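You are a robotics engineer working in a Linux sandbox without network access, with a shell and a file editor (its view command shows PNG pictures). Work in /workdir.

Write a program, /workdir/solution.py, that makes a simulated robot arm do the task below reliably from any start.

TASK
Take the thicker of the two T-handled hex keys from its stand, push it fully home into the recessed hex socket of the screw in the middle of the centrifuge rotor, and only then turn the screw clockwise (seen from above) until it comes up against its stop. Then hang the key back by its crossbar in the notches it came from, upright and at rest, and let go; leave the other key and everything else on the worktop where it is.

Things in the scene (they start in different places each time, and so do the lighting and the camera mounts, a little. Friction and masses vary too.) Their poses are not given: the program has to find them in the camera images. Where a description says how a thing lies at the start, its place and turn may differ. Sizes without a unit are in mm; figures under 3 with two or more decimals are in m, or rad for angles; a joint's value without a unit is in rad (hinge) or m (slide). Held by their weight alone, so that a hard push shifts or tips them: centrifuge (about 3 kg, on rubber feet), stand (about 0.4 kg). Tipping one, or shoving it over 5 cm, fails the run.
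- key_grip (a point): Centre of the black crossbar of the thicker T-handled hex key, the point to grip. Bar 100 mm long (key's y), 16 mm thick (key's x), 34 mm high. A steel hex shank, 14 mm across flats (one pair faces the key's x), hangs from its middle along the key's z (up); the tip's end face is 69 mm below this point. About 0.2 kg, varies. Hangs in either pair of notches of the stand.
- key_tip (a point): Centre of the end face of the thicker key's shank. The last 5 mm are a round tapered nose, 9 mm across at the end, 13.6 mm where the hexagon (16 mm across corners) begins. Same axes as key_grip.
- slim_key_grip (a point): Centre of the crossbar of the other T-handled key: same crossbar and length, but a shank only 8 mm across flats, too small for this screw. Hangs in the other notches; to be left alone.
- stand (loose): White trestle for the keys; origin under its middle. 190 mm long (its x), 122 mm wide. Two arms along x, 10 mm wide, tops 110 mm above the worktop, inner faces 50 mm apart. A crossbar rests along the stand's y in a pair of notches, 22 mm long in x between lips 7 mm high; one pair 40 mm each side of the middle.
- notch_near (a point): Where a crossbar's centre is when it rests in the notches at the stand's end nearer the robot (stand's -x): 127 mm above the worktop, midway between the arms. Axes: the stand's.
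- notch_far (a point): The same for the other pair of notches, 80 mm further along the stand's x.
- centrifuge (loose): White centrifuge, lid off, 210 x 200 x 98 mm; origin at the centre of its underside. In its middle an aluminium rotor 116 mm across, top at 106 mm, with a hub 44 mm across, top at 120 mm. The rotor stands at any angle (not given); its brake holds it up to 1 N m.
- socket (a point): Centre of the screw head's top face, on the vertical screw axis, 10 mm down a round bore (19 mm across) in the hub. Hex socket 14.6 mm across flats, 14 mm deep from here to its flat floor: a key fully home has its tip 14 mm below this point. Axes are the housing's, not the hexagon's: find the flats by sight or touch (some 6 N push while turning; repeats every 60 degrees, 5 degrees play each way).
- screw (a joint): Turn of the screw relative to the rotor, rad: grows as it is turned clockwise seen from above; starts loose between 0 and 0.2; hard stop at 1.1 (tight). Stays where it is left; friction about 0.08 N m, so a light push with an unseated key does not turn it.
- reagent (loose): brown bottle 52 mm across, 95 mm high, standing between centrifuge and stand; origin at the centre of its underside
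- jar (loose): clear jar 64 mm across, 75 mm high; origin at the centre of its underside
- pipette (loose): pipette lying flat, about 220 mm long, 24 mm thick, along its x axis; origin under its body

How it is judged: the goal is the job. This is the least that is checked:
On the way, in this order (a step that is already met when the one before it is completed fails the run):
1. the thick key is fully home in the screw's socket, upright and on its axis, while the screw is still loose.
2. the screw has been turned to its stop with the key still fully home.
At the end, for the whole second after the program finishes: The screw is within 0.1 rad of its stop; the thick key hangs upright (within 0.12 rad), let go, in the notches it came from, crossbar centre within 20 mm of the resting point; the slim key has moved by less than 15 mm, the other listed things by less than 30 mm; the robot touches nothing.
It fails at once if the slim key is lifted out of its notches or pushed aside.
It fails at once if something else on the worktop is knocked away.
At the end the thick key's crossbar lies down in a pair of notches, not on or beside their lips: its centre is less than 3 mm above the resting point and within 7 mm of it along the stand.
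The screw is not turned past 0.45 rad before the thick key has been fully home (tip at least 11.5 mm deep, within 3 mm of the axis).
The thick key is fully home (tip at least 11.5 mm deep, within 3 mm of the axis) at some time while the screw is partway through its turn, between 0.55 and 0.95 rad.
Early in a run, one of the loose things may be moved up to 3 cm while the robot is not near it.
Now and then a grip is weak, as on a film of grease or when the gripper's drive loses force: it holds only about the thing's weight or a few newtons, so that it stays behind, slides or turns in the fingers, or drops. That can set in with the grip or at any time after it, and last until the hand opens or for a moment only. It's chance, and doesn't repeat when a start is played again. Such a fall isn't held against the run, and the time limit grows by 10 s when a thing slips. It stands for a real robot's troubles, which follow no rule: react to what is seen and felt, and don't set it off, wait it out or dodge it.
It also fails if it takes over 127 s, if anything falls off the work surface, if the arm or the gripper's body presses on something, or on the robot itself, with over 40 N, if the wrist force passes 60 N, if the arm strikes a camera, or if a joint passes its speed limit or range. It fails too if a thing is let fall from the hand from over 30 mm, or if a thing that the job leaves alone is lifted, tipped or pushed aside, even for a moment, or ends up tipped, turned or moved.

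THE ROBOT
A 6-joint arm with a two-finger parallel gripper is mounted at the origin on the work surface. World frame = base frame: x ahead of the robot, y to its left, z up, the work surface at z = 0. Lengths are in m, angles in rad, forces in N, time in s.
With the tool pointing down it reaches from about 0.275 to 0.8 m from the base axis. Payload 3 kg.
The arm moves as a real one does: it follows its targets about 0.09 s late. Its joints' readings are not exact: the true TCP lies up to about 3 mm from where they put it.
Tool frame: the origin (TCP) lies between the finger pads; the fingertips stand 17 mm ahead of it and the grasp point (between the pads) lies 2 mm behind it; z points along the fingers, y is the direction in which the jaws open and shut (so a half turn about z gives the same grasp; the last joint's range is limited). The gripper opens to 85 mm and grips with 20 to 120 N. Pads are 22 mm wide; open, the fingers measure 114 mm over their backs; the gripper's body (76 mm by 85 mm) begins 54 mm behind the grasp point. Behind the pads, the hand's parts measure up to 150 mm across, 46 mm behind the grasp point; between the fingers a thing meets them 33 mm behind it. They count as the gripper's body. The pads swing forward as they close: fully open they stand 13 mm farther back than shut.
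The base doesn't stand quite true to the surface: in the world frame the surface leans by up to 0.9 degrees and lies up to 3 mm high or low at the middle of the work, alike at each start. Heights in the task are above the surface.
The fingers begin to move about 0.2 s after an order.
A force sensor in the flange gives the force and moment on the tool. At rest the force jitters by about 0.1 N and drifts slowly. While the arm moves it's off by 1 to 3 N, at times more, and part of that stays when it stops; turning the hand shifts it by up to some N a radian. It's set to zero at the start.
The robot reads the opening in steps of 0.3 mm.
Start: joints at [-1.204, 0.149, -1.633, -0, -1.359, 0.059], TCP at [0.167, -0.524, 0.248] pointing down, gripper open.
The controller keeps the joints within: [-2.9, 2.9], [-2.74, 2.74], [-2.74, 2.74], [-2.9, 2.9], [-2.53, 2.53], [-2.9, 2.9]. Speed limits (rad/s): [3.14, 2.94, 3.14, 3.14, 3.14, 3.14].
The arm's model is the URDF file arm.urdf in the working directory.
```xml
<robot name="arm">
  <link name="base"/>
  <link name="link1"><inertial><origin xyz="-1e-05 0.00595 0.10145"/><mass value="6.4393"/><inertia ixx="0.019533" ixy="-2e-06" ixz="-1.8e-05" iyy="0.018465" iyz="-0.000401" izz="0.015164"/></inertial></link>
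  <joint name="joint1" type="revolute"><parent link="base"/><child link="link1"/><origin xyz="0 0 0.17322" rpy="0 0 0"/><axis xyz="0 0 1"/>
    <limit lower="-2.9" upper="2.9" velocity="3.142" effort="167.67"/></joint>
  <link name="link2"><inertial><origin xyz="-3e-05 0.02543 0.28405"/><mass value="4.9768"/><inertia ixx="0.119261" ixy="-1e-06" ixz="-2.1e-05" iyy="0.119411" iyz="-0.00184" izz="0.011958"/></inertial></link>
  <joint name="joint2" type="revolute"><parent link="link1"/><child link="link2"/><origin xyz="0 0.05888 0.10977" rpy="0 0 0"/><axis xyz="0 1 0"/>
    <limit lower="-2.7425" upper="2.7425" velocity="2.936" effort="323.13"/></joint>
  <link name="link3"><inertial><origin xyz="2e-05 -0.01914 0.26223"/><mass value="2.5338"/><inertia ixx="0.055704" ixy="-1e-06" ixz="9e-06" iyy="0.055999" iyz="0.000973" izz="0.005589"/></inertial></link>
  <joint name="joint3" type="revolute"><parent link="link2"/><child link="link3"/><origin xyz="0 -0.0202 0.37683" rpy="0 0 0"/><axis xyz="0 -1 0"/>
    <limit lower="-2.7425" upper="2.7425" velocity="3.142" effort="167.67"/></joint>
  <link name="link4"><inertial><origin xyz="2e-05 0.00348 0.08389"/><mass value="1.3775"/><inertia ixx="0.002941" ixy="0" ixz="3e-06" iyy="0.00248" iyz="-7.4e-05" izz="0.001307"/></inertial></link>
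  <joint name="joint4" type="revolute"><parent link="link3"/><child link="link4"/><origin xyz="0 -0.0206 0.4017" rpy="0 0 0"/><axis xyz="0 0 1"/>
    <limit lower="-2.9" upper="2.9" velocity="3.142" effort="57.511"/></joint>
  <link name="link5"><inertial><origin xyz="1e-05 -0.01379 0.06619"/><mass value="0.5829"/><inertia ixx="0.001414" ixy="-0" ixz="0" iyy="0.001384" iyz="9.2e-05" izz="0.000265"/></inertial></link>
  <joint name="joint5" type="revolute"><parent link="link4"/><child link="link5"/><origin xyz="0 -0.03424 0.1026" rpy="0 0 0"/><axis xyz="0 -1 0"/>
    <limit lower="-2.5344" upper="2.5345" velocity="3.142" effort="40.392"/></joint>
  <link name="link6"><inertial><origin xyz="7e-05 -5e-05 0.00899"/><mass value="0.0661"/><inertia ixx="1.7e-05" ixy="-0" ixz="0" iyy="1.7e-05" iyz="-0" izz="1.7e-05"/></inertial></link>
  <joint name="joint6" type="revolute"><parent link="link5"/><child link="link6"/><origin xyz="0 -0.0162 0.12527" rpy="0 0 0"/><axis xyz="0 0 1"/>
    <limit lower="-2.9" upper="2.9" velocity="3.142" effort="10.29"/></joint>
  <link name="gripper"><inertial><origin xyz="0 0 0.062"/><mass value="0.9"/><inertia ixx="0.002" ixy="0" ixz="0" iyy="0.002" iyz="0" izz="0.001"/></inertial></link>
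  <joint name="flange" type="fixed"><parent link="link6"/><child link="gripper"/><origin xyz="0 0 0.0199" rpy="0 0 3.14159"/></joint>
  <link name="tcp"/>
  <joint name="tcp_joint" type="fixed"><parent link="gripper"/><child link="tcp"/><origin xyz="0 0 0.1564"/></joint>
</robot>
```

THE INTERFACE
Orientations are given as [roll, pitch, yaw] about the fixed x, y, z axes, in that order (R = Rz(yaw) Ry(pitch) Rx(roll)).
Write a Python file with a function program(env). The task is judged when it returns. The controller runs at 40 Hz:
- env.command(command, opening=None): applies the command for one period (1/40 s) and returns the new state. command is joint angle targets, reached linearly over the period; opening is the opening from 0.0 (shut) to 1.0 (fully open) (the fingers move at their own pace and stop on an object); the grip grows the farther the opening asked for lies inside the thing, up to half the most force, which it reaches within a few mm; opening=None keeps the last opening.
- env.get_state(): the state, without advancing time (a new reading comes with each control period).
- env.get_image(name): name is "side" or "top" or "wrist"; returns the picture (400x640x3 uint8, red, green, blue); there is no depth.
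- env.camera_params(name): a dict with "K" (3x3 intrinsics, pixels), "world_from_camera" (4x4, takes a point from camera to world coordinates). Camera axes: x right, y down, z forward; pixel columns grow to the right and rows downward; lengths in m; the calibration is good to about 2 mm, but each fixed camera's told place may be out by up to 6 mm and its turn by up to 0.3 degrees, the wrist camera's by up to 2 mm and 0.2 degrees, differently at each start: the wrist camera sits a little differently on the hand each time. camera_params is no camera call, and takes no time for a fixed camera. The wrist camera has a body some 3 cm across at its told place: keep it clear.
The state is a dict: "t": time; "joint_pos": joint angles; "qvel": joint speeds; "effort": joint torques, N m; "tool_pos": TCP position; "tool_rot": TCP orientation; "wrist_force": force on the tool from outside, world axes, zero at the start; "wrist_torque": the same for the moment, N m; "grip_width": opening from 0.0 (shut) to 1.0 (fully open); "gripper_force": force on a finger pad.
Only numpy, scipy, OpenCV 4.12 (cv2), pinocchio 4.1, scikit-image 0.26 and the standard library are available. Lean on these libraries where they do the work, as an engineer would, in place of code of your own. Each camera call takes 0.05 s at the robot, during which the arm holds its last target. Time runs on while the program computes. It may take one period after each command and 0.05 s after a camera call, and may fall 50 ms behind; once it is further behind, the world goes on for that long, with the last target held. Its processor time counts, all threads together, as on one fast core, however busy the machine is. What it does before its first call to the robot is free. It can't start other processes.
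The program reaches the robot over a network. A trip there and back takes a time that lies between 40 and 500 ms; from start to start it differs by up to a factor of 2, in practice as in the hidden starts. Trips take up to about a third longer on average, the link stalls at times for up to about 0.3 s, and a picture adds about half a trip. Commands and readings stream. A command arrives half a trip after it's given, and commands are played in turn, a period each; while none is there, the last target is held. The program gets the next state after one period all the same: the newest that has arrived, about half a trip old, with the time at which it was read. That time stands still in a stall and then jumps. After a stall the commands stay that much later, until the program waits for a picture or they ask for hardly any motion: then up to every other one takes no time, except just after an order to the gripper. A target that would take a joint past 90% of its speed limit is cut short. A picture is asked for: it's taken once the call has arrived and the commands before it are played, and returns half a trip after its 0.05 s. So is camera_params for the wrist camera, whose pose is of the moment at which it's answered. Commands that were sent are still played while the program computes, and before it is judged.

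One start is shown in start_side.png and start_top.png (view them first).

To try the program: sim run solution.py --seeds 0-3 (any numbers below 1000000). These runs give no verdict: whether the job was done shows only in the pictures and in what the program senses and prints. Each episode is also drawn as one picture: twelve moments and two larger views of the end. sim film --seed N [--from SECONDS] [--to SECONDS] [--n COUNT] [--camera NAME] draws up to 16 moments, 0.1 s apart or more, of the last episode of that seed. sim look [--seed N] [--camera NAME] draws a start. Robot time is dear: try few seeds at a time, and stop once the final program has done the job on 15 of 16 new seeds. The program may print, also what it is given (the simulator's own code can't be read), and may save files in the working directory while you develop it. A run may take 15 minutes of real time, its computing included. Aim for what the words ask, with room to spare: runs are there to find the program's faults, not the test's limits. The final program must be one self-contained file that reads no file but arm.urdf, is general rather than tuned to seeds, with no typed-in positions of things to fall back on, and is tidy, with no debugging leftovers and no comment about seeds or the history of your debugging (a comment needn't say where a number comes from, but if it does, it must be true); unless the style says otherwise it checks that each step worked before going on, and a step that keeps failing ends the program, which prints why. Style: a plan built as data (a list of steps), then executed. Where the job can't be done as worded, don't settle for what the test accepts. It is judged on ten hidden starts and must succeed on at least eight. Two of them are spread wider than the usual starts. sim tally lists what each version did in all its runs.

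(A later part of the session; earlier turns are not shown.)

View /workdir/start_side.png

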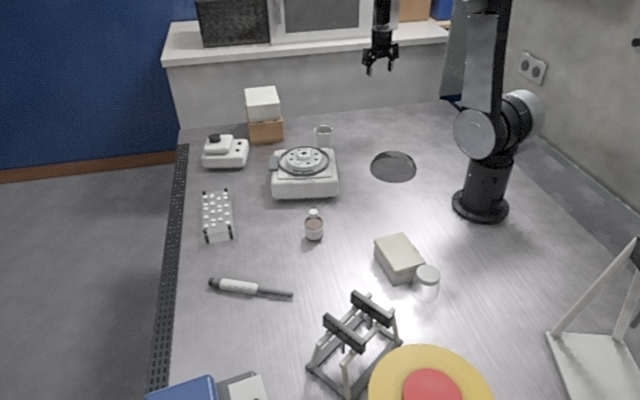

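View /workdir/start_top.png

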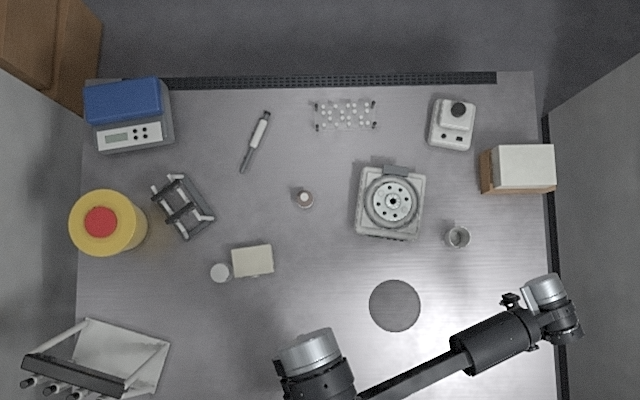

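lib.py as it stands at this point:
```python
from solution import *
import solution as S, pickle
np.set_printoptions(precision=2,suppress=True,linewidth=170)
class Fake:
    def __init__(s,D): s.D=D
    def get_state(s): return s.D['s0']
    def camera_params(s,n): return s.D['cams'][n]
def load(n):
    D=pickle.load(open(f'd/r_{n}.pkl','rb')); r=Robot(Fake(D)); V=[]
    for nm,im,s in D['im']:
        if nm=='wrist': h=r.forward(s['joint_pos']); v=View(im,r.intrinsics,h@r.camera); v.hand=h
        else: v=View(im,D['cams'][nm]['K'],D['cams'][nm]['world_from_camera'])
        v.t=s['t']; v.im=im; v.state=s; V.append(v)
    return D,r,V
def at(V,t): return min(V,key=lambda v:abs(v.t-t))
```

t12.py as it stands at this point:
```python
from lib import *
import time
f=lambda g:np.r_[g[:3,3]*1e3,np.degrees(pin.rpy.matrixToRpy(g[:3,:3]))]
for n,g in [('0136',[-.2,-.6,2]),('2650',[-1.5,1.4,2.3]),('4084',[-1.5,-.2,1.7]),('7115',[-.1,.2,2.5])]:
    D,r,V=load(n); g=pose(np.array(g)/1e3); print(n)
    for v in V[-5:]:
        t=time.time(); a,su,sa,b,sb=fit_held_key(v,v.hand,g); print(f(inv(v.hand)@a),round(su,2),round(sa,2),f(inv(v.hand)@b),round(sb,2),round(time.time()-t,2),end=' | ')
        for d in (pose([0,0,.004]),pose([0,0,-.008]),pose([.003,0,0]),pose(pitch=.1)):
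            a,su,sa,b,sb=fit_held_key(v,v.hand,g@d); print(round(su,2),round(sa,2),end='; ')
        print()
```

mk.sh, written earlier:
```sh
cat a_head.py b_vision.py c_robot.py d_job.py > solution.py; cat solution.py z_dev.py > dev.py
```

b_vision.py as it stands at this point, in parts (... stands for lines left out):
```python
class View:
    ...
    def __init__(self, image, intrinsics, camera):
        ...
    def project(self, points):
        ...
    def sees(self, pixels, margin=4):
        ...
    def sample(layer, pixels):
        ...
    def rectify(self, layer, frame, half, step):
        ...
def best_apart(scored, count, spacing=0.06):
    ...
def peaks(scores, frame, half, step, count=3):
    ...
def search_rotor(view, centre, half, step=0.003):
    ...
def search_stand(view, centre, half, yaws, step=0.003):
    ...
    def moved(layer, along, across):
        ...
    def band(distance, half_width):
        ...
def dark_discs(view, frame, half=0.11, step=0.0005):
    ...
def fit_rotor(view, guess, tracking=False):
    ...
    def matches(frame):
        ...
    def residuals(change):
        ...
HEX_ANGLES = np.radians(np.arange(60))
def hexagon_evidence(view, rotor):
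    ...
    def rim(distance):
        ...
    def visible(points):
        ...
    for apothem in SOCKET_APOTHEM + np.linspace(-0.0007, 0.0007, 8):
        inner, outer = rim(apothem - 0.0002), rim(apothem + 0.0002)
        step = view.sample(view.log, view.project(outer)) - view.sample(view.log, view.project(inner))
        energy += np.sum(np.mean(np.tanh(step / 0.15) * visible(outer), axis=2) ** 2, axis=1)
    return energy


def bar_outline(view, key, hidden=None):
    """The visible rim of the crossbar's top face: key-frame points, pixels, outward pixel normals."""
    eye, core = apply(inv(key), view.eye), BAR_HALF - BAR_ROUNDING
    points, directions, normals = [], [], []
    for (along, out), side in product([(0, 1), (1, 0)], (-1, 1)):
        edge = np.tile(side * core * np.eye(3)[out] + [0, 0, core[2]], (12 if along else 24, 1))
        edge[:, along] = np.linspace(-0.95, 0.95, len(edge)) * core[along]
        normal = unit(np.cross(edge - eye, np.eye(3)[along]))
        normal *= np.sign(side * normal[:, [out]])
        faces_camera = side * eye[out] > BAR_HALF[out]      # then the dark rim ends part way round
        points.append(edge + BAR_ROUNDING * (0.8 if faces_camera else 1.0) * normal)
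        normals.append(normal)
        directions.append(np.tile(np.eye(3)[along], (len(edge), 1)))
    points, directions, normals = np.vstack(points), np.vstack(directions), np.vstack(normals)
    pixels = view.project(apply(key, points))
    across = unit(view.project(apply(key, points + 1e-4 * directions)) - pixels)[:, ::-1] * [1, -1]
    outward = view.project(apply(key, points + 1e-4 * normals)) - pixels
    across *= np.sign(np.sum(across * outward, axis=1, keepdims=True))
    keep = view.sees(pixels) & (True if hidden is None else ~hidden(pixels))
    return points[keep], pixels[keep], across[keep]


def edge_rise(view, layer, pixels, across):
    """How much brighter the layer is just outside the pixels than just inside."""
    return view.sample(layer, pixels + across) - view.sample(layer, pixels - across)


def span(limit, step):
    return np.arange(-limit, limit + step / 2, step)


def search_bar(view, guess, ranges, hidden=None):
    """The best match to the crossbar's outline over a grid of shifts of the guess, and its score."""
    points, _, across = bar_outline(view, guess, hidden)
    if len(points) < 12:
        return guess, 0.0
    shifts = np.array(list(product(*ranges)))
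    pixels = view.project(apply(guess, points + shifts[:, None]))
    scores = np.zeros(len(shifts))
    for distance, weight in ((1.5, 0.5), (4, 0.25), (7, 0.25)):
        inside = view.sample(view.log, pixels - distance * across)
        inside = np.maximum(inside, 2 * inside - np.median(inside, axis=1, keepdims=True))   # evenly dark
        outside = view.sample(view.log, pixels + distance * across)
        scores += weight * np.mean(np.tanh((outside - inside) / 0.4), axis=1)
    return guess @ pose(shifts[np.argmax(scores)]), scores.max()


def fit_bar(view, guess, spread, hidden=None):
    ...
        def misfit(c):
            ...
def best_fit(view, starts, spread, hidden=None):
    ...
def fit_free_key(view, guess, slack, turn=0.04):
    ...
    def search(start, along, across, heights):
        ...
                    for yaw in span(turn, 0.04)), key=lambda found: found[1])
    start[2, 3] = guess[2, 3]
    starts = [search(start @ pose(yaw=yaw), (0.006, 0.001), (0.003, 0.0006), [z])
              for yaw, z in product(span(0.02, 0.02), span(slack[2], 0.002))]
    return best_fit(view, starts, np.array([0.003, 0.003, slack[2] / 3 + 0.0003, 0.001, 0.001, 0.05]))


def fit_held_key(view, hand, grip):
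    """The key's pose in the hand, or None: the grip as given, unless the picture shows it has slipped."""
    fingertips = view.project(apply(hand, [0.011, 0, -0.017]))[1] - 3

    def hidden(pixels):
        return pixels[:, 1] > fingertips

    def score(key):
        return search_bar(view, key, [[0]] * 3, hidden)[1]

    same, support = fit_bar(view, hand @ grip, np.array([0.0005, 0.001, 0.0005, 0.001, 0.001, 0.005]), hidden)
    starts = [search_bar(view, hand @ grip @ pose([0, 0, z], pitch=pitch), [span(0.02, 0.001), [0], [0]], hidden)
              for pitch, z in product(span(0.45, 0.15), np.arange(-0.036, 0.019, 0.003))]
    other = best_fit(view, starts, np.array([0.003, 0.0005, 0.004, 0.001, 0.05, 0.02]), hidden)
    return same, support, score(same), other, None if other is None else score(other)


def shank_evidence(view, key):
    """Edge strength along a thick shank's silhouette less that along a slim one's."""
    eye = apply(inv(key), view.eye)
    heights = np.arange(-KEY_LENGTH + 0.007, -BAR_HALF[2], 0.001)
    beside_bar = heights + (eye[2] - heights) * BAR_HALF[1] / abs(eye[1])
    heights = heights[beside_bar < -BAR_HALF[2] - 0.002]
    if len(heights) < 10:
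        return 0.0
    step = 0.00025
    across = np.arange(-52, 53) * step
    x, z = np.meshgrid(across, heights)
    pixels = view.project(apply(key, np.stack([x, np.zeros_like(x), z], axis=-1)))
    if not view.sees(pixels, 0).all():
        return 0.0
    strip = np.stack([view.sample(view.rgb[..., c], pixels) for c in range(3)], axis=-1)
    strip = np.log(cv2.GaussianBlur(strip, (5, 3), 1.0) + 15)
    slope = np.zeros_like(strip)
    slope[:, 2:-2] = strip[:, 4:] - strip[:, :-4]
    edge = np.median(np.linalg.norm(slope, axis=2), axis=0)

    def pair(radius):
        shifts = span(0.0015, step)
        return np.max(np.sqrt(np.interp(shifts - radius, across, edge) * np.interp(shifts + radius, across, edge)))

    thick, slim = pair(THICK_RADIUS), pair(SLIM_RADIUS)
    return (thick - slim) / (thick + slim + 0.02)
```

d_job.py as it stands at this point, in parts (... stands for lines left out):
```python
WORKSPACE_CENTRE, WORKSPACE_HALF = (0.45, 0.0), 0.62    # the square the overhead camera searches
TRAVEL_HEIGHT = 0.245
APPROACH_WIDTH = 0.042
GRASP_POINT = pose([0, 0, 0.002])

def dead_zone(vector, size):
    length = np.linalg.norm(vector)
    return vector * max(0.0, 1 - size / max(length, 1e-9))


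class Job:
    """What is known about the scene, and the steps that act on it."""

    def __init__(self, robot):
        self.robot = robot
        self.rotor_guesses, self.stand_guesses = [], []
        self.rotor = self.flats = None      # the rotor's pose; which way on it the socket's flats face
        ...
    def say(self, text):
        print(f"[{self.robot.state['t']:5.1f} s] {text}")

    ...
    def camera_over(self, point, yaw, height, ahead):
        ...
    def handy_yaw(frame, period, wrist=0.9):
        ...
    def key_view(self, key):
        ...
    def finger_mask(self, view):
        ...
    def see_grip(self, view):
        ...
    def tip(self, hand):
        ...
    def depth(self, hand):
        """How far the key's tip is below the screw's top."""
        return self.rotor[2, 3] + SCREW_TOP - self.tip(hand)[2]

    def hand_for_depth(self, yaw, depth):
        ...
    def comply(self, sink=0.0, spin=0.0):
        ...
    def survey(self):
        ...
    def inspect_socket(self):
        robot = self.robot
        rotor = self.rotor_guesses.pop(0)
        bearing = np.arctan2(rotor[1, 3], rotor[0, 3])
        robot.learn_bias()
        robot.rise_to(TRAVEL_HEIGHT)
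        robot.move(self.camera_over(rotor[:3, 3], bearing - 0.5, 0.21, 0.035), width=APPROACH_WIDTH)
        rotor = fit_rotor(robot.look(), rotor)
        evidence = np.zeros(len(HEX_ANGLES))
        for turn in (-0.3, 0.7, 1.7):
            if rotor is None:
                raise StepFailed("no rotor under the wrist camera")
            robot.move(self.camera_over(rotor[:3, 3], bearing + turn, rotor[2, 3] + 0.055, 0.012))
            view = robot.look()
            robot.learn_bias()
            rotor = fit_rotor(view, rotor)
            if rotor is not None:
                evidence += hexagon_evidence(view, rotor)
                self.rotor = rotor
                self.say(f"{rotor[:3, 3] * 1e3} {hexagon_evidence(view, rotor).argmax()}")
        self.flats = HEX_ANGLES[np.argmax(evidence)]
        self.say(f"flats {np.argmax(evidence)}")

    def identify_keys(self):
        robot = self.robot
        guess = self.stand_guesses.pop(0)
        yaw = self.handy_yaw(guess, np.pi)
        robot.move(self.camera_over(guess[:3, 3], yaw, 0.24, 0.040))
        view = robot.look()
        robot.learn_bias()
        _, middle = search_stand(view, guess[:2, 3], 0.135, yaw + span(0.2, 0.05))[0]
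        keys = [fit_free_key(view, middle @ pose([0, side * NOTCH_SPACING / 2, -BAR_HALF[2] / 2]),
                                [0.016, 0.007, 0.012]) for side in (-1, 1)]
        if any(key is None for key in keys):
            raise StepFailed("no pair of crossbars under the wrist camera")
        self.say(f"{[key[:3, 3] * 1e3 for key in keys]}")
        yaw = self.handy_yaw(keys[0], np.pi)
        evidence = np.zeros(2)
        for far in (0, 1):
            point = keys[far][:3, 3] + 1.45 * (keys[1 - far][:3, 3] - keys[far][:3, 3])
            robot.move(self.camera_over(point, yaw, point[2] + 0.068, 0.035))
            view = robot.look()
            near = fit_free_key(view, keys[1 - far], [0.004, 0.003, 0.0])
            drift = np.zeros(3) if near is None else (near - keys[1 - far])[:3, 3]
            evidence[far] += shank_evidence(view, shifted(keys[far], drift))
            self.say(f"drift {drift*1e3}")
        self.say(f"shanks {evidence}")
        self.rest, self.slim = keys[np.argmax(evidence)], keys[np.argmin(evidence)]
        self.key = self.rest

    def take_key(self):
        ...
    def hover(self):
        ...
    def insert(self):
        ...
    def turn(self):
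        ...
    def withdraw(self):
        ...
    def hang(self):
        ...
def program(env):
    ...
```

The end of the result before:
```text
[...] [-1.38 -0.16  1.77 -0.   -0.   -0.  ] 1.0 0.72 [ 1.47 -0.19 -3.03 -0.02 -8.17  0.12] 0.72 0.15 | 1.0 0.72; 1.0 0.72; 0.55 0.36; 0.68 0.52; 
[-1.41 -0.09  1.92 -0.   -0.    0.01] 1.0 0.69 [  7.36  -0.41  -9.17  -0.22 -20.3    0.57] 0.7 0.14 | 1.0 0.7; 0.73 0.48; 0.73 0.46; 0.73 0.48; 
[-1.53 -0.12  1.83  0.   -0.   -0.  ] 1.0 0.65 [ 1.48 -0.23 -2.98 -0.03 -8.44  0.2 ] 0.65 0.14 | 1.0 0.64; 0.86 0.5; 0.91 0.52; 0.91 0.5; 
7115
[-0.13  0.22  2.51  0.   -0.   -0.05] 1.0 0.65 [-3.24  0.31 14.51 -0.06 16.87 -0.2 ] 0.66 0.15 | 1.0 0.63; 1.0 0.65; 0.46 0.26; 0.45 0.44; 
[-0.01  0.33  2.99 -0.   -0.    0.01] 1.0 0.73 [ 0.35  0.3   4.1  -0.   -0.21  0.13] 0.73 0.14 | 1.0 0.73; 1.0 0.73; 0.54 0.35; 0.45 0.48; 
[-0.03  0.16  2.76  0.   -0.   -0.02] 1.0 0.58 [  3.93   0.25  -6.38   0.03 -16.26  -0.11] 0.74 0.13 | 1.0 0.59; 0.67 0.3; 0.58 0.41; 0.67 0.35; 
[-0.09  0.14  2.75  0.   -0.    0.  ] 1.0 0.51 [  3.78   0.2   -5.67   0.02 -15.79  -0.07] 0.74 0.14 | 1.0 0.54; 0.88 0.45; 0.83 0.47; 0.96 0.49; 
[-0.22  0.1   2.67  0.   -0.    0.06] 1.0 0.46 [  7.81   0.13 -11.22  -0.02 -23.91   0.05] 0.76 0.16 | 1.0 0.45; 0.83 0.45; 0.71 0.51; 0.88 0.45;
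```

```bash
cd /workdir; python - <<'E'
s=open('b_vision.py').read()
a=s.index("def bar_outline"); b=s.index("def edge_rise")
s=s[:a]+'''def bar_outline(view, key, hidden=None):
    """The visible rim of the crossbar's top face: key-frame points, pixels, outward pixel normals.

    Where fingers hide part of a bar (hidden tells which pixels), the foot of its front face is added.
    """
    eye, core = apply(inv(key), view.eye), BAR_HALF - BAR_ROUNDING
    edges = [(along, 1 - along, side, 1) for along, side in product((0, 1), (-1, 1))]
    if hidden is not None and eye[0] > BAR_HALF[0] + 0.005:
        edges.append((1, 0, 1, -1))
    points, directions, normals = [], [], []
    for along, out, side, level in edges:
        edge = np.tile(side * core * np.eye(3)[out] + [0, 0, level * core[2]], (12 if along else 24, 1))
        edge[:, along] = np.linspace(-0.95, 0.95, len(edge)) * core[along]
        normal = unit(np.cross(edge - eye, np.eye(3)[along]))
        normal *= np.sign(side * normal[:, [out]])
        inner = level > 0 and side * eye[out] > BAR_HALF[out]       # its dark rim ends part way round
        points.append(edge + BAR_ROUNDING * (0.8 if inner else 1.0) * normal)
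        normals.append(normal)
        directions.append(np.tile(np.eye(3)[along], (len(edge), 1)))
    points, directions, normals = np.vstack(points), np.vstack(directions), np.vstack(normals)
    pixels = view.project(apply(key, points))
    across = unit(view.project(apply(key, points + 1e-4 * directions)) - pixels)[:, ::-1] * [1, -1]
    outward = view.project(apply(key, points + 1e-4 * normals)) - pixels
    across *= np.sign(np.sum(across * outward, axis=1, keepdims=True))
    keep = view.sees(pixels) & (True if hidden is None else ~hidden(pixels))
    return points[keep], pixels[keep], across[keep]


'''+s[b:]
s=s.replace('''        inside = np.maximum(inside, 2 * inside - np.median(inside, axis=1, keepdims=True))   # evenly dark
''','''        inside += on_top * np.clip(inside - np.median(inside, axis=1, keepdims=True), 0, None)   # evenly dark
''').replace("    scores = np.zeros(len(shifts))\n","    scores, on_top = np.zeros(len(shifts)), points[:, 2] > 0\n")
a=s.index("def fit_held_key"); b=s.index("def shank_evidence")
s=s[:a]+'''def fit_held_key(view, hand, grip, slipped):
    """The key's pose in the hand, or None. It is near the given grip, or anywhere if it has slipped."""
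    behind_pads = view.project(apply(hand, [0.011, 0, 0.014]))[1]

    def hidden(pixels):
        return pixels[:, 1] > behind_pads

    if slipped:
        starts = [search_bar(view, hand @ grip @ pose([0, 0, z], pitch=pitch), [span(0.02, 0.0005), [0], [0]], hidden)
                  for pitch, z in product(span(0.48, 0.04), np.arange(-0.036, 0.019, 0.004))]
        key = best_fit(view, starts, np.array([0.005, 0.0005, 0.005, 0.001, 0.1, 0.02]), hidden)
    else:
        starts = [search_bar(view, hand @ grip, [span(0.004, 0.0003), span(0.004, 0.0003), [0]], hidden)]
        key = best_fit(view, starts, np.array([0.003, 0.002, 0.0003, 0.001, 0.001, 0.01]), hidden)
    return None if key is None else inv(hand) @ key


class SlipGauge:
    """Tells whether the crossbar's end is still where it was in the picture taken at the grasp."""

    def __init__(self, view, key):
        column, row = np.round(view.project(apply(key, BAR_HALF * [1, 0, 1]))).astype(int)
        self.columns, self.top = slice(column - 27, column + 28), row - 8
        self.patch = self.detail(view)[self.top:row + 14]

    def detail(self, view):
        return cv2.Sobel(view.log, cv2.CV_32F, 0, 1)[:, self.columns]

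    def shift(self, view):
        """Pixels by which the end has moved, and how alike it looks there."""
        likeness = cv2.matchTemplate(self.detail(view), self.patch, cv2.TM_CCOEFF_NORMED)[:, 0]
        return np.argmax(likeness) - self.top, likeness.max(), likeness[self.top-1:self.top+2].max(), np.sort(np.r_[likeness[:self.top-3],likeness[self.top+4:]])[-1]


'''+s[b:]
open('b_vision.py','w').write(s)
E
sh mk.sh; cat > t12.py <<'E'
from lib import *
import time
f=lambda g:None if g is None else np.r_[g[:3,3]*1e3,np.degrees(pin.rpy.matrixToRpy(g[:3,:3]))]
for n in ['0136','2650','4084','7115']:
    D,r,V=load(n); g=fit_held_key(V[-5],V[-5].hand,GRASP_POINT,False); print(n,f(g)); G=SlipGauge(V[-5],V[-5].hand@g)
    for v in V[-5:]:
        t=time.time(); print(np.array(G.shift(v)),f(fit_held_key(v,v.hand,g,False)),f(fit_held_key(v,v.hand,g@pose([.0031,0,.0052],pitch=.05),True)),round(time.time()-t,2))
E
python t12.py
```

```text
0136 [-0.23 -0.53  1.98  0.   -0.01  0.1 ]
[0.   1.   1.   0.67] [-0.23 -0.54  1.98  0.   -0.03  0.11] [-2.67 -0.41  7.53 -0.07 10.17 -0.18] 0.54
[0.   0.94 0.94 0.65] [ 0.48 -0.62  2.16 -0.   -1.09  0.21] [ 0.91 -0.59  1.19 -0.   -2.73  0.18] 0.54
[0.   0.8  0.8  0.56] [-0.1  -0.63  2.25 -0.   -0.02  0.26] [ 0.11 -0.58  3.28  0.    0.12  0.29] 0.53
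[0.   0.76 0.76 0.59] [-0.12 -0.63  2.27 -0.   -0.02  0.27] [ 0.17 -0.6   3.6   0.    0.    0.39] 0.55
[0.   0.74 0.74 0.56] [-0.12 -0.71  2.26 -0.   -0.02  0.44] [ 0.12 -0.7   3.38  0.    0.02  0.52] 0.54
2650 [-1.55  1.36  2.08 -0.   -0.02  0.31]
[0.   1.   1.   0.66] [-1.53  1.33  2.13 -0.   -0.04  0.38] [-1.48  1.33  2.04 -0.   -0.31  0.38] 0.53
[0.   0.97 0.97 0.77] [-0.8   1.43  2.31  0.   -1.28  0.04] [-0.39  1.37  1.73  0.01 -2.79  0.17] 0.54
[0.   0.94 0.94 0.59] [-1.48  1.4   2.3  -0.   -0.05  0.15] [-1.33  1.44  2.71  0.   -0.3   0.14] 0.54
[0.   0.94 0.94 0.6 ] [-1.5   1.4   2.23 -0.   -0.04  0.17] [-1.34  1.43  2.67  0.   -0.26  0.15] 0.54
[1.   0.9  0.9  0.68] [-1.52  1.36  2.23 -0.   -0.1   0.26] [-1.47  1.37  2.06  0.   -0.55  0.25] 0.54
4084 [-1.36 -0.11  1.74  0.   -0.   -0.11]
[0.  1.  1.  0.4] [-1.41 -0.11  1.55  0.   -0.01 -0.14] [  5.83  -0.58  -6.64  -0.28 -16.99   0.76] 0.52
[0.   0.87 0.87 0.51] [-1.38 -0.13  1.75  0.   -0.02 -0.03] [ 0.42 -0.22 -0.89 -0.02 -5.25  0.18] 0.5
[0.   0.63 0.63 0.38] [-1.42 -0.31  1.74  0.    0.01  0.23] [-0.34 -0.31  0.11 -0.02 -3.15  0.27] 0.49
[0.   0.63 0.63 0.38] [-1.31 -0.26  1.9  -0.   -0.03  0.24] [-1.12 -0.31  2.14  0.   -0.52  0.38] 0.52
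[0.   0.66 0.66 0.45] [-1.37 -0.25  1.86  0.   -0.1   0.16] [-1.2  -0.3   1.88  0.   -0.69  0.3 ] 0.53
7115 [-0.26  0.19  1.98  0.   -0.   -0.05]
[0.   1.   1.   0.43] [-0.26  0.2   1.96  0.   -0.   -0.05] [  3.98  -0.2   -3.19  -0.15 -10.83   0.65] 0.54
[0.   0.88 0.88 0.58] [-0.04  0.38  2.8  -0.   -0.02 -0.07] [ 0.39  0.69  4.79 -0.    0.11 -0.39] 0.54
[0.   0.71 0.71 0.35] [-2.88  0.02  2.1  -0.   -0.    0.08] [ 0.37 -0.01 -1.27 -0.05 -8.13  0.24] 0.53
[0.   0.66 0.66 0.34] [-2.93 -0.02  2.12 -0.    0.    0.09] [-5.05  0.21  8.44 -0.02  9.35 -0.15] 0.54
[0.   0.67 0.67 0.48] [-2.96  0.05  2.02 -0.   -0.01  0.05] [-0.87 -0.03 -0.56 -0.03 -5.63  0.24] 0.55
```

```bash
cd /workdir; python - <<'E'
s=open('b_vision.py').read()
a=s.index("    def shift(self, view)"); b=s.index("def shank_evidence")
s=s[:a]+'''    def slipped(self, view):
        likeness = cv2.matchTemplate(self.detail(view), self.patch, cv2.TM_CCOEFF_NORMED)[:, 0]
        here = likeness[self.top - 2:self.top + 3].max()
        return here < max(0.3, likeness.max() - 0.1)


'''+s[b:]
s=s.replace('''        key = best_fit(view, starts, np.array([0.005, 0.0005''','''        starts = [(key, score - 0.3 * tilt_of(inv(hand @ grip) @ key)) for key, score in starts]
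        key = best_fit(view, starts, np.array([0.005, 0.0005''').replace("0.005, 0.001, 0.1, 0.02]","0.005, 0.001, 0.02, 0.02]")
open('b_vision.py','w').write(s)
E
cat > d_job.py <<'E'

# ---------------------------------------------------------------- the job

SEARCH_CENTRE, SEARCH_HALF = (0.45, 0.0), 0.62      # the square the overhead picture is searched in
TRAVEL_HEIGHT = 0.250
APPROACH_WIDTH = 0.042
GRASP_POINT = pose([0, 0, 0.002])
FLANGE_TO_TCP = 0.1564
HOME_DEPTH = 0.0105         # midway between a key caught on its corners (5 mm) and home, plus a margin
GENTLE = dict(acceleration=0.35)


class Slipped(StepFailed):
    """The key has moved in the fingers, or has left them."""


class Job:
    """What is known about the scene, and the steps that act on it."""

    def __init__(self, robot):
        self.robot = robot
        self.rotor_guesses, self.stand_guesses = [], []
        self.rotor = None           # the rotor's pose
        self.flats = None           # which way on the rotor the socket's flats face
        self.level = np.eye(4)      # how the worktop leans
        self.rest = None            # where the thick key belongs
        self.slim = None            # where the slim key hangs
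        self.grip = None            # the thick key's pose in the hand
        self.gauge = None           # watches that pose
        self.calibrated = False     # whether the camera has been lined up with the jaws
        self.turned = 0.0           # how far the key has turned in the socket
        self.friction = 0.1         # the loose screw's moment

    def say(self, text):
        print(f"[{self.robot.state['t']:5.1f} s] {text}")

    # -- where to put the hand

    def camera_over(self, point, yaw, height, ahead):
        """The hand's pose that puts the camera a given way ahead of the point."""
        camera = self.robot.camera[:3, 3]
        return pose([point[0], point[1], height], yaw) @ pose([ahead - camera[0], -camera[1], 0])

    @staticmethod
    def handy(frame, period, wrist=0.9):
        """Of the frame's equivalent turns, the one that keeps the last joint well within its range."""
        yaw = nearest(yaw_of(frame), np.arctan2(frame[1, 3], frame[0, 3]) + wrist, period)
        return frame @ pose(yaw=round((yaw - yaw_of(frame)) / period) * period)

    def travel(self, hand, **options):
        """Go to the point above a pose of the hand, clear of everything on the worktop."""
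        self.robot.rise_to(TRAVEL_HEIGHT, **GENTLE)
        self.robot.move(shifted(hand, [0, 0, TRAVEL_HEIGHT - hand[2, 3]]), **options)

    def tip(self, hand):
        return apply(hand @ self.grip, [0, 0, -KEY_LENGTH])

    def depth(self, hand):
        """How far the key's tip is below the screw's top."""
        return self.rotor[2, 3] + SCREW_TOP - self.tip(hand)[2]

    def key_on_axis(self, depth, yaw):
        return pose(apply(self.rotor, [0, 0, SCREW_TOP - depth + KEY_LENGTH]), yaw)

    def drive(self, sink=0.0, spin=0.0):
        """One period of sinking, and of spinning about the vertical through the key's tip."""
        target, tip = self.robot.target, self.tip(self.robot.target)
        self.robot.step(pose(tip - [0, 0, sink * PERIOD], spin * PERIOD) @ pose(-tip) @ target)

    def side_force(self):
        """The level force on the key's tip, from the moment, which is the steadier reading."""
        moment = self.robot.wrench[3:]
        return np.array([-moment[1], moment[0], 0]) / (FLANGE_TO_TCP + KEY_LENGTH)

    # -- holding the key

    def look_down_on(self, key):
        """A picture from straight above a key's crossbar, with the hand empty."""
        hand = self.camera_over(key[:3, 3], yaw_of(key), key[2, 3] + 0.075, 0.038)
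        self.robot.rise_to(hand[2, 3] - 0.025)
        self.robot.move(hand, width=APPROACH_WIDTH)
        return self.robot.look()

    def grasp(self, key):
        """Close the fingers on the crossbar's centre; returns where the key then is."""
        robot = self.robot
        hand = key @ inv(GRASP_POINT)
        robot.move(hand @ pose([0, 0, 0.045]), **GENTLE)
        robot.move(hand, **GENTLE)
        robot.tare()
        robot.set_fingers(0.0)
        view = robot.look(0)
        grip = fit_held_key(view, robot.hand, GRASP_POINT, slipped=False)
        if grip is None or not self.holding():
            raise StepFailed("the fingers did not close on the crossbar")
        self.gauge = SlipGauge(view, robot.hand @ grip)
        if not self.calibrated:     # the jaws centre the bar, so an offset seen across them is the camera's
            across = pose([0, -grip[1, 3], 0])
            robot.camera, self.calibrated = across @ robot.camera, True
            self.rest, self.slim = self.rest @ across, self.slim @ across
        self.grip = pose([grip[0, 3], 0, grip[2, 3]])
        self.say(f"grip {grip[:3, 3] * 1e3} w {robot.width * 1e3:.1f} f {robot.state['gripper_force']:.1f}")

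    def holding(self):
        return 0.012 < self.robot.width < 0.019

    def watch_key(self, view):
        """Whether the key has slipped since it was last seen; if so its pose in the hand is updated."""
        robot = self.robot
        if robot.width > 0.012 and not self.gauge.slipped(view):
            return False
        grip = fit_held_key(view, robot.hand, self.grip, slipped=True) if robot.width > 0.012 else None
        self.grip = grip
        if grip is None:
            raise Slipped("the key has left the fingers")
        self.gauge = SlipGauge(view, robot.hand @ grip)
        self.say(f"the key has slipped to {(grip[:3, 3] * 1e3).round(1)} mm, {tilt_of(grip):.2f} rad in the hand")
        return True

    def let_go(self):
        self.grip = None
        self.robot.set_fingers(APPROACH_WIDTH)

    # -- steps: finding things

    def survey(self):
        view = self.robot.look_fixed("top")
        rotors = search_rotor(view, SEARCH_CENTRE, SEARCH_HALF)
        stands = search_stand(view, SEARCH_CENTRE, SEARCH_HALF, np.radians(np.arange(0, 180, 6)))
        self.rotor_guesses = [frame for score, frame in rotors if score > 0.42]
        self.stand_guesses = [frame for score, frame in stands if score > 0.25]
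        if not self.rotor_guesses or not self.stand_guesses:
            raise StepFailed("the overhead camera does not show both rotor and stand")

    def inspect_socket(self):
        """Measure the rotor and read the hexagon's turn from three sides, as the light allows."""
        robot = self.robot
        rotor = self.rotor_guesses[0]
        bearing = np.arctan2(rotor[1, 3], rotor[0, 3])
        robot.learn_bias()
        robot.rise_to(0.21)
        robot.move(self.camera_over(rotor[:3, 3], bearing - 0.5, 0.21, 0.030), width=APPROACH_WIDTH)
        rotor = fit_rotor(robot.look(), rotor)
        if rotor is None:
            self.rotor_guesses.append(self.rotor_guesses.pop(0))
            raise StepFailed("no rotor under the wrist camera")
        evidence = []
        for turn in (-0.3, 0.7, 1.7):
            robot.move(self.camera_over(rotor[:3, 3], bearing + turn, rotor[2, 3] + 0.055, 0.016))
            view = robot.look()
            robot.learn_bias()
            seen = fit_rotor(view, rotor)
            if seen is not None:
                rotor = seen
                evidence.append(hexagon_evidence(view, rotor))
        if len(evidence) < 2:
            raise StepFailed("the rotor could not be measured from close by")
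        self.rotor, self.flats = rotor, HEX_ANGLES[np.argmax(np.sum(evidence, axis=0))]
        self.say(f"rotor {rotor[:3, 3] * 1e3} flats {np.degrees(self.flats):.0f} {np.argmax(evidence, axis=1)}")

    def identify_keys(self):
        """Measure both crossbars, then look under each from the far side to compare the shanks."""
        robot = self.robot
        guess = self.handy(self.stand_guesses[0], np.pi)
        robot.rise_to(0.19)
        robot.move(self.camera_over(guess[:3, 3], yaw_of(guess), 0.24, 0.040))
        view = robot.look()
        robot.learn_bias()
        _, middle = search_stand(view, guess[:2, 3], 0.135, yaw_of(guess) + span(0.3, 0.05))[0]
        keys = [fit_free_key(view, middle @ pose([0, side * NOTCH_SPACING / 2, -BAR_HALF[2] / 2]),
                             [0.016, 0.007, 0.008], 0.08) for side in (-1, 1)]
        if any(key is None for key in keys) or abs(keys[0][2, 3] - keys[1][2, 3]) > 0.005:
            self.survey()
            raise StepFailed("no pair of crossbars under the wrist camera")
        evidence = np.zeros(2)
        for beyond, ahead in ((1.45, 0.035), (1.7, 0.055), (1.3, 0.020)):
            for far, near in ((0, 1), (1, 0)):
                point = keys[far][:3, 3] + beyond * (keys[near] - keys[far])[:3, 3]
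                robot.move(self.camera_over(point, yaw_of(keys[0]), point[2] + 0.068, ahead))
                view = robot.look()
                seen = fit_free_key(view, keys[near], [0.004, 0.003, 0], 0)
                drift = np.zeros(3) if seen is None else (seen - keys[near])[:3, 3]
                evidence[far] += shank_evidence(view, shifted(keys[far], drift))
            self.say(f"shanks {evidence} {[key[:3, 3] * 1e3 for key in keys]}")
            if np.ptp(evidence) > 0.45:
                break
        else:
            raise StepFailed("the two shanks cannot be told apart")
        self.rest, self.slim = keys[np.argmax(evidence)], keys[np.argmin(evidence)]
        way = (self.rest + self.slim)[:3, 3] / 2 - self.rotor[:3, 3] - [0, 0, REST_HEIGHT - ROTOR_HEIGHT]
        self.level = twist([0, 0, 0, *np.cross(way, [0, 0, 1]) * way[2] / np.sum(way[:2] ** 2)])

    # -- steps: taking the key

    def find_in_stand(self, slack, turn):
        key = fit_free_key(self.look_down_on(self.rest), self.rest, slack, turn)
        if key is None:
            raise StepFailed("the key is not in the stand")
        return pose(key[:3, 3]) @ self.level @ pose(yaw=yaw_of(key))

    def measure_rest(self):
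        self.rest = self.find_in_stand([0.008, 0.008, 0.004], 0.04)
        self.seen = self.rest

    def take_from_stand(self):
        robot = self.robot
        key, self.seen = self.seen, None
        self.grasp(self.find_in_stand([0.02, 0.02, 0.008], 0.24) if key is None else key)
        robot.move(shifted(robot.target, [0, 0, 0.025]), **GENTLE)
        if self.watch_key(robot.look()):
            raise Slipped("the key slid as it was lifted")

    def put_back(self):
        """Recovery: leave the key in the stand, so that it can be gripped afresh."""
        if self.grip is not None:
            if np.linalg.norm(self.robot.target[:2, 3] - self.rest[:2, 3]) > 0.03:
                self.carry_to_stand()
            self.lower_into_notches()
        self.let_go()

    # -- steps: at the centrifuge

    def carry_to_socket(self):
        yaw = yaw_of(self.handy(self.rotor @ pose(yaw=self.flats + np.pi / 2), HEX_PITCH, 1.3))
        self.travel(self.key_on_axis(0, yaw) @ inv(self.grip))
        self.track_rotor(self.robot.look(), wide=True)

    def track_rotor(self, view, wide=False):
        slipped = self.watch_key(view)
        rotor = fit_rotor(view, self.rotor, tracking=True)
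        if rotor is None and wide:
            rotor = fit_rotor(view, self.rotor)
        if rotor is None:
            raise StepFailed("the rotor cannot be seen")
        self.say(f"rotor moved {(rotor - self.rotor)[:3, 3] * 1e3} {yaw_of(rotor) - yaw_of(self.rotor):.3f}")
        self.rotor = rotor
        return slipped

    def line_up(self):
        """Bring the tip over the bore, correcting by what the camera sees from there."""
        robot = self.robot
        yaw = nearest(yaw_of(self.rotor) + self.flats + np.pi / 2, yaw_of(robot.target), HEX_PITCH)
        robot.move(self.key_on_axis(-0.018, yaw) @ inv(self.grip), **GENTLE)
        self.track_rotor(robot.look())
        robot.move(self.key_on_axis(-0.013, yaw) @ inv(self.grip), **GENTLE)
        robot.tare()

    def press(self, sweep):
        """Push the key down until it stops; short of home, turn it through the sweep to find the flats."""
        robot = self.robot
        yaw, sweep, stopped = yaw_of(robot.target), list(sweep), 0
        while True:
            push, depth = robot.wrench[2], self.depth(robot.hand)
            stopped = stopped + 1 if push > 5 else 0
            if depth > SOCKET_DEPTH + 0.005:
                raise Slipped("the hand went down further than the key can")
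            if stopped > 12 and (depth > HOME_DEPTH or depth < 0.001 or not sweep):
                return depth
            spin = 0.0
            if stopped > 16:
                to_go = nearest(yaw + sweep[0] - yaw_of(robot.target), 0.0)
                spin = 0.18 * np.sign(to_go)
                if abs(to_go) < 0.005:
                    sweep.pop(0)
            self.drive(np.clip(0.0007 * (8 - push), 0, 0.0045) - 0.002 * (push > 20), spin)

    def seat(self):
        robot = self.robot
        for sweep in ([-0.12, 0.12, 0], [-0.25, 0.25, 0], [-0.55, 0.55], [-1.1]):
            depth = self.press(sweep)
            force = self.side_force()
            self.say(f"pressed to {depth * 1e3:.1f} side {force} push {robot.wrench[2]:.1f} yaw {nearest(yaw_of(robot.target) - yaw_of(self.rotor) - self.flats - np.pi / 2, 0, HEX_PITCH):.2f}")
            if depth > HOME_DEPTH or depth < -0.006:
                break
            nudge = force * min(0.0003, 0.0012 / max(np.linalg.norm(force), 1e-6))
            robot.move(shifted(robot.target, [0, 0, 0.007]), **GENTLE)
            robot.move(shifted(robot.target, nudge), **GENTLE)
        if self.watch_key(robot.look(0)):
            raise Slipped("the key slid as it was pushed")
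        if depth < HOME_DEPTH:
            raise StepFailed(f"the key stops {1e3 * (SOCKET_DEPTH - depth):.0f} mm short of home")

    def tighten(self):
        """Turn clockwise until the moment rises clearly above the loose screw's friction."""
        robot = self.robot
        start, rotor_yaw, moments = yaw_of(robot.hand) + self.turned, yaw_of(self.rotor), []
        while robot.wrench[5] < self.friction + 0.08 or self.turned < 0.6:
            self.turned = nearest(start - yaw_of(robot.hand), self.turned)
            push = robot.wrench[2]
            if not self.holding() or self.depth(robot.hand) > SOCKET_DEPTH + 0.005:
                raise Slipped("the grip gave way during the turn")
            if self.turned > 1.6:
                raise StepFailed("the screw has no stop where it should")
            if 0.4 < self.turned < 0.75:
                moments.append(robot.wrench[5])
                self.friction = max(np.median(moments), 0.05)
            self.drive(0.0005 * (push < 2) - 0.002 * (push > 20), -0.3 if self.turned < 0.75 else -0.12)
        self.say(f"turned {self.turned:.2f} friction {self.friction:.3f} {robot.wrench}")
        if self.track_rotor(robot.look()):
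            raise Slipped("the key slid during the turn")
        if self.turned - (rotor_yaw - yaw_of(self.rotor)) < 0.85:
            raise StepFailed("the screw stopped before it could be tight")

    def unload(self):
        """Turn back within the socket's play, so that the key comes out freely."""
        for _ in range(round(0.22 / 0.15 / PERIOD)):
            if self.robot.wrench[5] < 0.03:
                break
            self.drive(spin=0.15)

    def withdraw(self):
        robot = self.robot
        self.unload()
        robot.move(shifted(robot.target, [0, 0, self.depth(robot.target) - 0.003]), speed=0.02)
        if self.watch_key(robot.look()):
            raise Slipped("the key slid as it was drawn out")
        robot.move(shifted(robot.target, [0, 0, 0.02]), speed=0.04)

    def regrip_in_socket(self):
        """Recovery: let the key stand in the socket and grip it afresh."""
        robot = self.robot
        if self.grip is not None:
            if self.depth(robot.hand) < 0.003:
                return self.recover_in_stand()
        yaw = yaw_of(robot.hand)
        self.let_go()
        key = self.key_on_axis(SOCKET_DEPTH - 0.004, yaw)
        view = self.look_down_on(key)
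        rotor = fit_rotor(view, self.rotor, tracking=True)
        self.rotor = self.rotor if rotor is None else rotor
        for slack, turn in (([0.014, 0.012, 0.008], 0.48), ([0.004, 0.004, 0.004], 0.04)):
            key = fit_free_key(view, key, slack, turn)
            if key is None:
                raise StepFailed("the key is not in the socket")
            up = unit(key[:3, 3] - apply(self.rotor, [0, 0, SCREW_TOP - 0.008]))
            key = twist([*key[:3, 3], *np.cross([0, 0, 1], up)]) @ pose(yaw=yaw_of(key))
        self.say(f"key in socket tilt {tilt_of(key):.3f} yaw {yaw_of(key) - yaw:.2f} {key[:3, 3] * 1e3}")
        self.turned += nearest(yaw - yaw_of(key), 0.0) if self.turned else 0.0
        self.grasp(key)
        robot.move(self.key_on_axis(self.depth(robot.hand) - 0.001, yaw_of(key)) @ inv(self.grip), **GENTLE)

    def recover_in_stand(self):
        self.put_back()
        self.take_from_stand()
        self.carry_to_socket()
        self.line_up()

    # -- steps: hanging the key back

    def carry_to_stand(self):
        robot = self.robot
        self.travel(self.rest @ inv(self.grip))
        view = robot.look()
        self.watch_key(view)
        slim = fit_free_key(view, self.slim, [0.014, 0.014, 0], 0.08)
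        self.say(f"slim {None if slim is None else (slim - self.slim)[:3, 3] * 1e3}")
        if slim is not None and np.linalg.norm((slim - self.slim)[:2, 3]) > 0.005:
            self.rest, self.slim = slim @ inv(self.slim) @ self.rest, slim

    def lower_into_notches(self):
        """Lower the key until the stand bears it; if that is a lip's height early, try to either side."""
        robot = self.robot
        for aside in (0.0, 0.003, -0.003):
            hand = self.rest @ pose([0, aside, 0]) @ inv(self.grip)
            robot.move(shifted(hand, [0, 0, 0.012]), **GENTLE)
            robot.tare()
            while robot.wrench[2] < 2.0 and robot.hand[2, 3] > hand[2, 3] - 0.004:
                self.drive(sink=0.005)
            self.say(f"touch {(robot.hand - hand)[:3, 3] * 1e3} {robot.wrench[2]:.1f}")
            if robot.hand[2, 3] < hand[2, 3] + 0.004:
                robot.move(robot.hand)
                return
            robot.move(shifted(robot.target, [0, 0, 0.006]), **GENTLE)
        raise StepFailed("the crossbar does not go down into the notches")

    def release(self):
        self.let_go()
        key = self.find_in_stand([0.02, 0.014, 0.008], 0.16)
        error = (inv(self.rest) @ key)[:3, 3]
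        self.say(f"final {error * 1e3}")
        if np.any(np.abs(error) > [0.012, 0.005, 0.003]):
            self.seen = key
            raise StepFailed(f"the key hangs {(error * 1e3).round()} mm from its resting point")


# ---------------------------------------------------------------- the plan

@dataclass(frozen=True)
class Step:
    """An action that checks its own outcome, and what to do before trying it again."""
    action: Callable
    recovery: tuple = ()
    tries: int = 3


PLAN = [
    Step(Job.survey),
    Step(Job.inspect_socket),
    Step(Job.identify_keys),
    Step(Job.measure_rest),
    Step(Job.take_from_stand, (Job.put_back,), tries=4),
    Step(Job.carry_to_socket),
    Step(Job.line_up),
    Step(Job.seat, (Job.regrip_in_socket,)),
    Step(Job.tighten, (Job.regrip_in_socket, Job.seat)),
    Step(Job.withdraw, (Job.regrip_in_socket,)),
    Step(Job.carry_to_stand),
    Step(Job.lower_into_notches),
    Step(Job.release, (Job.take_from_stand, Job.lower_into_notches)),
]


def execute(job, step):
    """Run a step, recovering and retrying when it fails; returns whether it worked."""
    for attempt in range(step.tries):
        try:
            for action in (*(step.recovery if attempt else ()), step.action):
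                job.say(action.__name__)
                action(job)
            return True
        except StepFailed as failure:
            job.say(f"failed: {failure}")
    return False


def program(env):
    job = Job(Robot(env))
    for step in PLAN:
        if not execute(job, step):
            job.say(f"giving up: {step.action.__name__} failed {step.tries} times")
            return
    job.say("done: the screw is tight and the key hangs in its notches")
E
sh mk.sh; sim run dev.py --seeds 2-5
```

```text
seed 2: ran (64.3 s, 1.72 s of it while the program computed)
  peaks (forces smoothed over 0.04 s; joint_speed as a share of its limit): {'wrist_N': 37.42, 'joint_speed': 0.53}
  printed:
    [  0.0 s] survey
    [  0.0 s] inspect_socket
    [ 10.0 s] rotor [ 540.24 -256.93   99.42] flats 13 [12 12 13]
    [ 10.0 s] identify_keys
    [ 18.3 s] shanks [-0.73  0.13] [array([446.14, 259.44, 126.31]), array([376.11, 222.65, 124.66])]
    [ 18.3 s] measure_rest
    [ 20.2 s] take_from_stand
    [ 23.9 s] grip [-0.95 -0.03  1.59] w 15.3 f 58.9
    [ 25.4 s] carry_to_socket
    [ 30.1 s] rotor moved [-0.05 -0.06  0.12] 0.001
    [ 30.1 s] line_up
    [ 32.0 s] rotor moved [-0.25  0.2  -0.24] 0.003
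    [ 32.6 s] seat
    [ 40.0 s] pressed to 15.9 side [-5.58  2.74  0.  ] push 14.3 yaw -0.00
    [ 40.6 s] tighten
    [ 46.5 s] turned 1.17 friction 0.102 [ 1.83  8.47 10.79  1.99 -0.25  0.18]
    [ 47.4 s] rotor moved [-0.96  1.91  0.23] -0.003
    [ 47.4 s] withdraw
    [ 50.4 s] carry_to_stand
    [ 54.9 s] slim [-1.05  0.24  0.76]
    [ 54.9 s] lower_into_notches
    [ 59.7 s] touch [-0.27  0.47 -0.57] 2.6
    [ 59.9 s] release
    [ 62.1 s] final [ 0.43 -0.15  0.83]
    [ 62.1 s] done: the screw is tight and the key hangs in its notches
    d/r_4084.pkl
seed 3: ran (73.65 s, 1.7 s of it while the program computed)
  peaks (forces smoothed over 0.04 s; joint_speed as a share of its limit): {'wrist_N': 22.14, 'joint_speed': 0.53}
  printed:
    [  0.0 s] survey
    [  0.0 s] inspect_socket
    [  8.8 s] rotor [ 548.5  -302.3    99.74] flats 30 [30 29 33]
    [  8.8 s] identify_keys
    [ 17.1 s] shanks [ 0.5  -0.36] [array([586.07, 287.73, 127.32]), array([507.73, 297.01, 127.18])]
    [ 17.1 s] measure_rest
    [ 18.2 s] take_from_stand
    [ 21.6 s] grip [-2.29  0.09  1.98] w 15.3 f 60.1
    [ 22.8 s] carry_to_socket
    [ 27.8 s] rotor moved [0.09 0.07 0.09] 0.002
    [ 27.8 s] line_up
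    [ 29.4 s] rotor moved [-0.02 -0.   -0.11] 0.001
    [ 29.9 s] seat
    [ 37.5 s] pressed to 5.3 side [-6.34 -2.65  0.  ] push 12.7 yaw -0.00
    [ 44.0 s] pressed to 5.2 side [-3.11 -3.03  0.  ] push 11.8 yaw -0.00
    [ 49.9 s] pressed to 13.9 side [-0.58 -1.14  0.  ] push 13.1 yaw -0.00
    [ 50.3 s] tighten
    [ 56.3 s] turned 1.18 friction 0.087 [ 2.17  2.2  16.95  0.49 -0.6   0.17]
    [ 56.9 s] rotor moved [0.47 0.1  0.7 ] -0.000
    [ 56.9 s] withdraw
    [ 59.7 s] carry_to_stand
    [ 64.5 s] slim [-0.45  0.56  0.59]
    [ 64.5 s] lower_into_notches
    [ 69.2 s] touch [-0.17  0.41 -0.1 ] 2.4
    [ 69.4 s] release
    [ 71.5 s] final [3.11 0.18 0.51]
    [ 71.5 s] done: the screw is tight and the key hangs in its notches
    d/r_7115.pkl
seed 4: ran (58.01 s, 1.71 s of it while the program computed)
  peaks (forces smoothed over 0.04 s; joint_speed as a share of its limit): {'wrist_N': 23.84, 'joint_speed': 0.54}
  printed:
    [  0.0 s] survey
    [  0.0 s] inspect_socket
    [  9.1 s] rotor [ 465.4  -123.19  100.03] flats 21 [21 22 21]
    [  9.1 s] identify_keys
    [ 16.2 s] shanks [-0.54  0.04] [array([629.3 , 272.58, 124.57]), array([551.12, 291.37, 125.04])]
    [ 16.2 s] measure_rest
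    [ 17.7 s] take_from_stand
    [ 21.0 s] grip [-0.02 -0.03  2.31] w 15.3 f 59.3
    [ 22.1 s] carry_to_socket
    [ 26.2 s] rotor moved [-0.03  0.08 -1.14] 0.001
    [ 26.2 s] line_up
    [ 27.8 s] rotor moved [ 0.54 -0.09  0.9 ] 0.000
    [ 28.3 s] seat
    [ 35.2 s] pressed to 14.1 side [-1.48  3.91  0.  ] push 16.5 yaw -0.00
    [ 35.6 s] tighten
    [ 42.4 s] turned 1.29 friction 0.079 [ 8.15  2.48 11.15  0.52 -2.04  0.16]
    [ 43.0 s] rotor moved [0.21 0.39 0.19] 0.001
    [ 43.0 s] withdraw
    [ 45.4 s] carry_to_stand
    [ 49.2 s] slim [-1.14  1.17  0.03]
    [ 49.2 s] lower_into_notches
    [ 53.7 s] touch [ 0.13 -0.17  0.18] 3.3
    [ 53.9 s] release
    [ 55.9 s] final [-0.33 -0.35  0.45]
    [ 55.9 s] done: the screw is tight and the key hangs in its notches
    d/r_3709.pkl
seed 5: stopped at 65.39 s: the force at the wrist passed 60 N (65.39 s, 1.86 s of it while the program computed)
  peaks (forces smoothed over 0.04 s; joint_speed as a share of its limit): {'wrist_N': 69.06, 'joint_speed': 0.54}
  printed:
    [  0.0 s] survey
    [  0.0 s] inspect_socket
    [  8.8 s] rotor [ 425.48 -258.44   98.98] flats 32 [31 33 34]
    [  8.8 s] identify_keys
    [ 17.1 s] shanks [-0.09 -0.8 ] [array([466.62, 363.26, 127.23]), array([387.2 , 359.67, 126.76])]
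    [ 17.1 s] measure_rest
    [ 18.2 s] take_from_stand
    [ 21.6 s] grip [-2.32 -0.26  2.03] w 15.3 f 60.3
    [ 22.8 s] carry_to_socket
    [ 28.0 s] rotor moved [ 0.83 -0.33  0.22] 0.001
    [ 28.0 s] line_up
    [ 29.7 s] rotor moved [-0.18  0.1  -0.07] 0.000
    [ 30.2 s] seat
    [ 37.8 s] pressed to 5.3 side [-7.32 -4.58  0.  ] push 13.9 yaw -0.00
    [ 44.4 s] pressed to 5.3 side [-3.64 -4.02  0.  ] push 13.7 yaw -0.00
    [ 50.3 s] pressed to 14.0 side [-2.66  1.71  0.  ] push 15.6 yaw -0.00
    [ 50.7 s] tighten
    [ 57.3 s] turned 1.24 friction 0.096 [ 4.49  4.33 10.82  1.   -1.05  0.18]
    [ 58.0 s] the key has slipped to [-1.8  1.3 13.4] mm, 0.24 rad in the hand
    [ 58.0 s] rotor moved [ 0.16 -1.4  -0.03] -0.001
    [ 58.0 s] failed: the key slid during the turn
    [ 58.0 s] regrip_in_socket
    [ 63.8 s] the key has slipped to [-5.3  0.7 12.5] mm, 0.27 rad in the hand
    [ 63.8 s] slim [-0.21  0.74  0.16]
seed 2 drawn, picture: /workdir/pics/film_16_2.png
seed 3 drawn, picture: /workdir/pics/film_16_3.png
seed 4 drawn, picture: /workdir/pics/film_16_4.png
seed 5 drawn, picture: /workdir/pics/film_16_5.png
4 run
```

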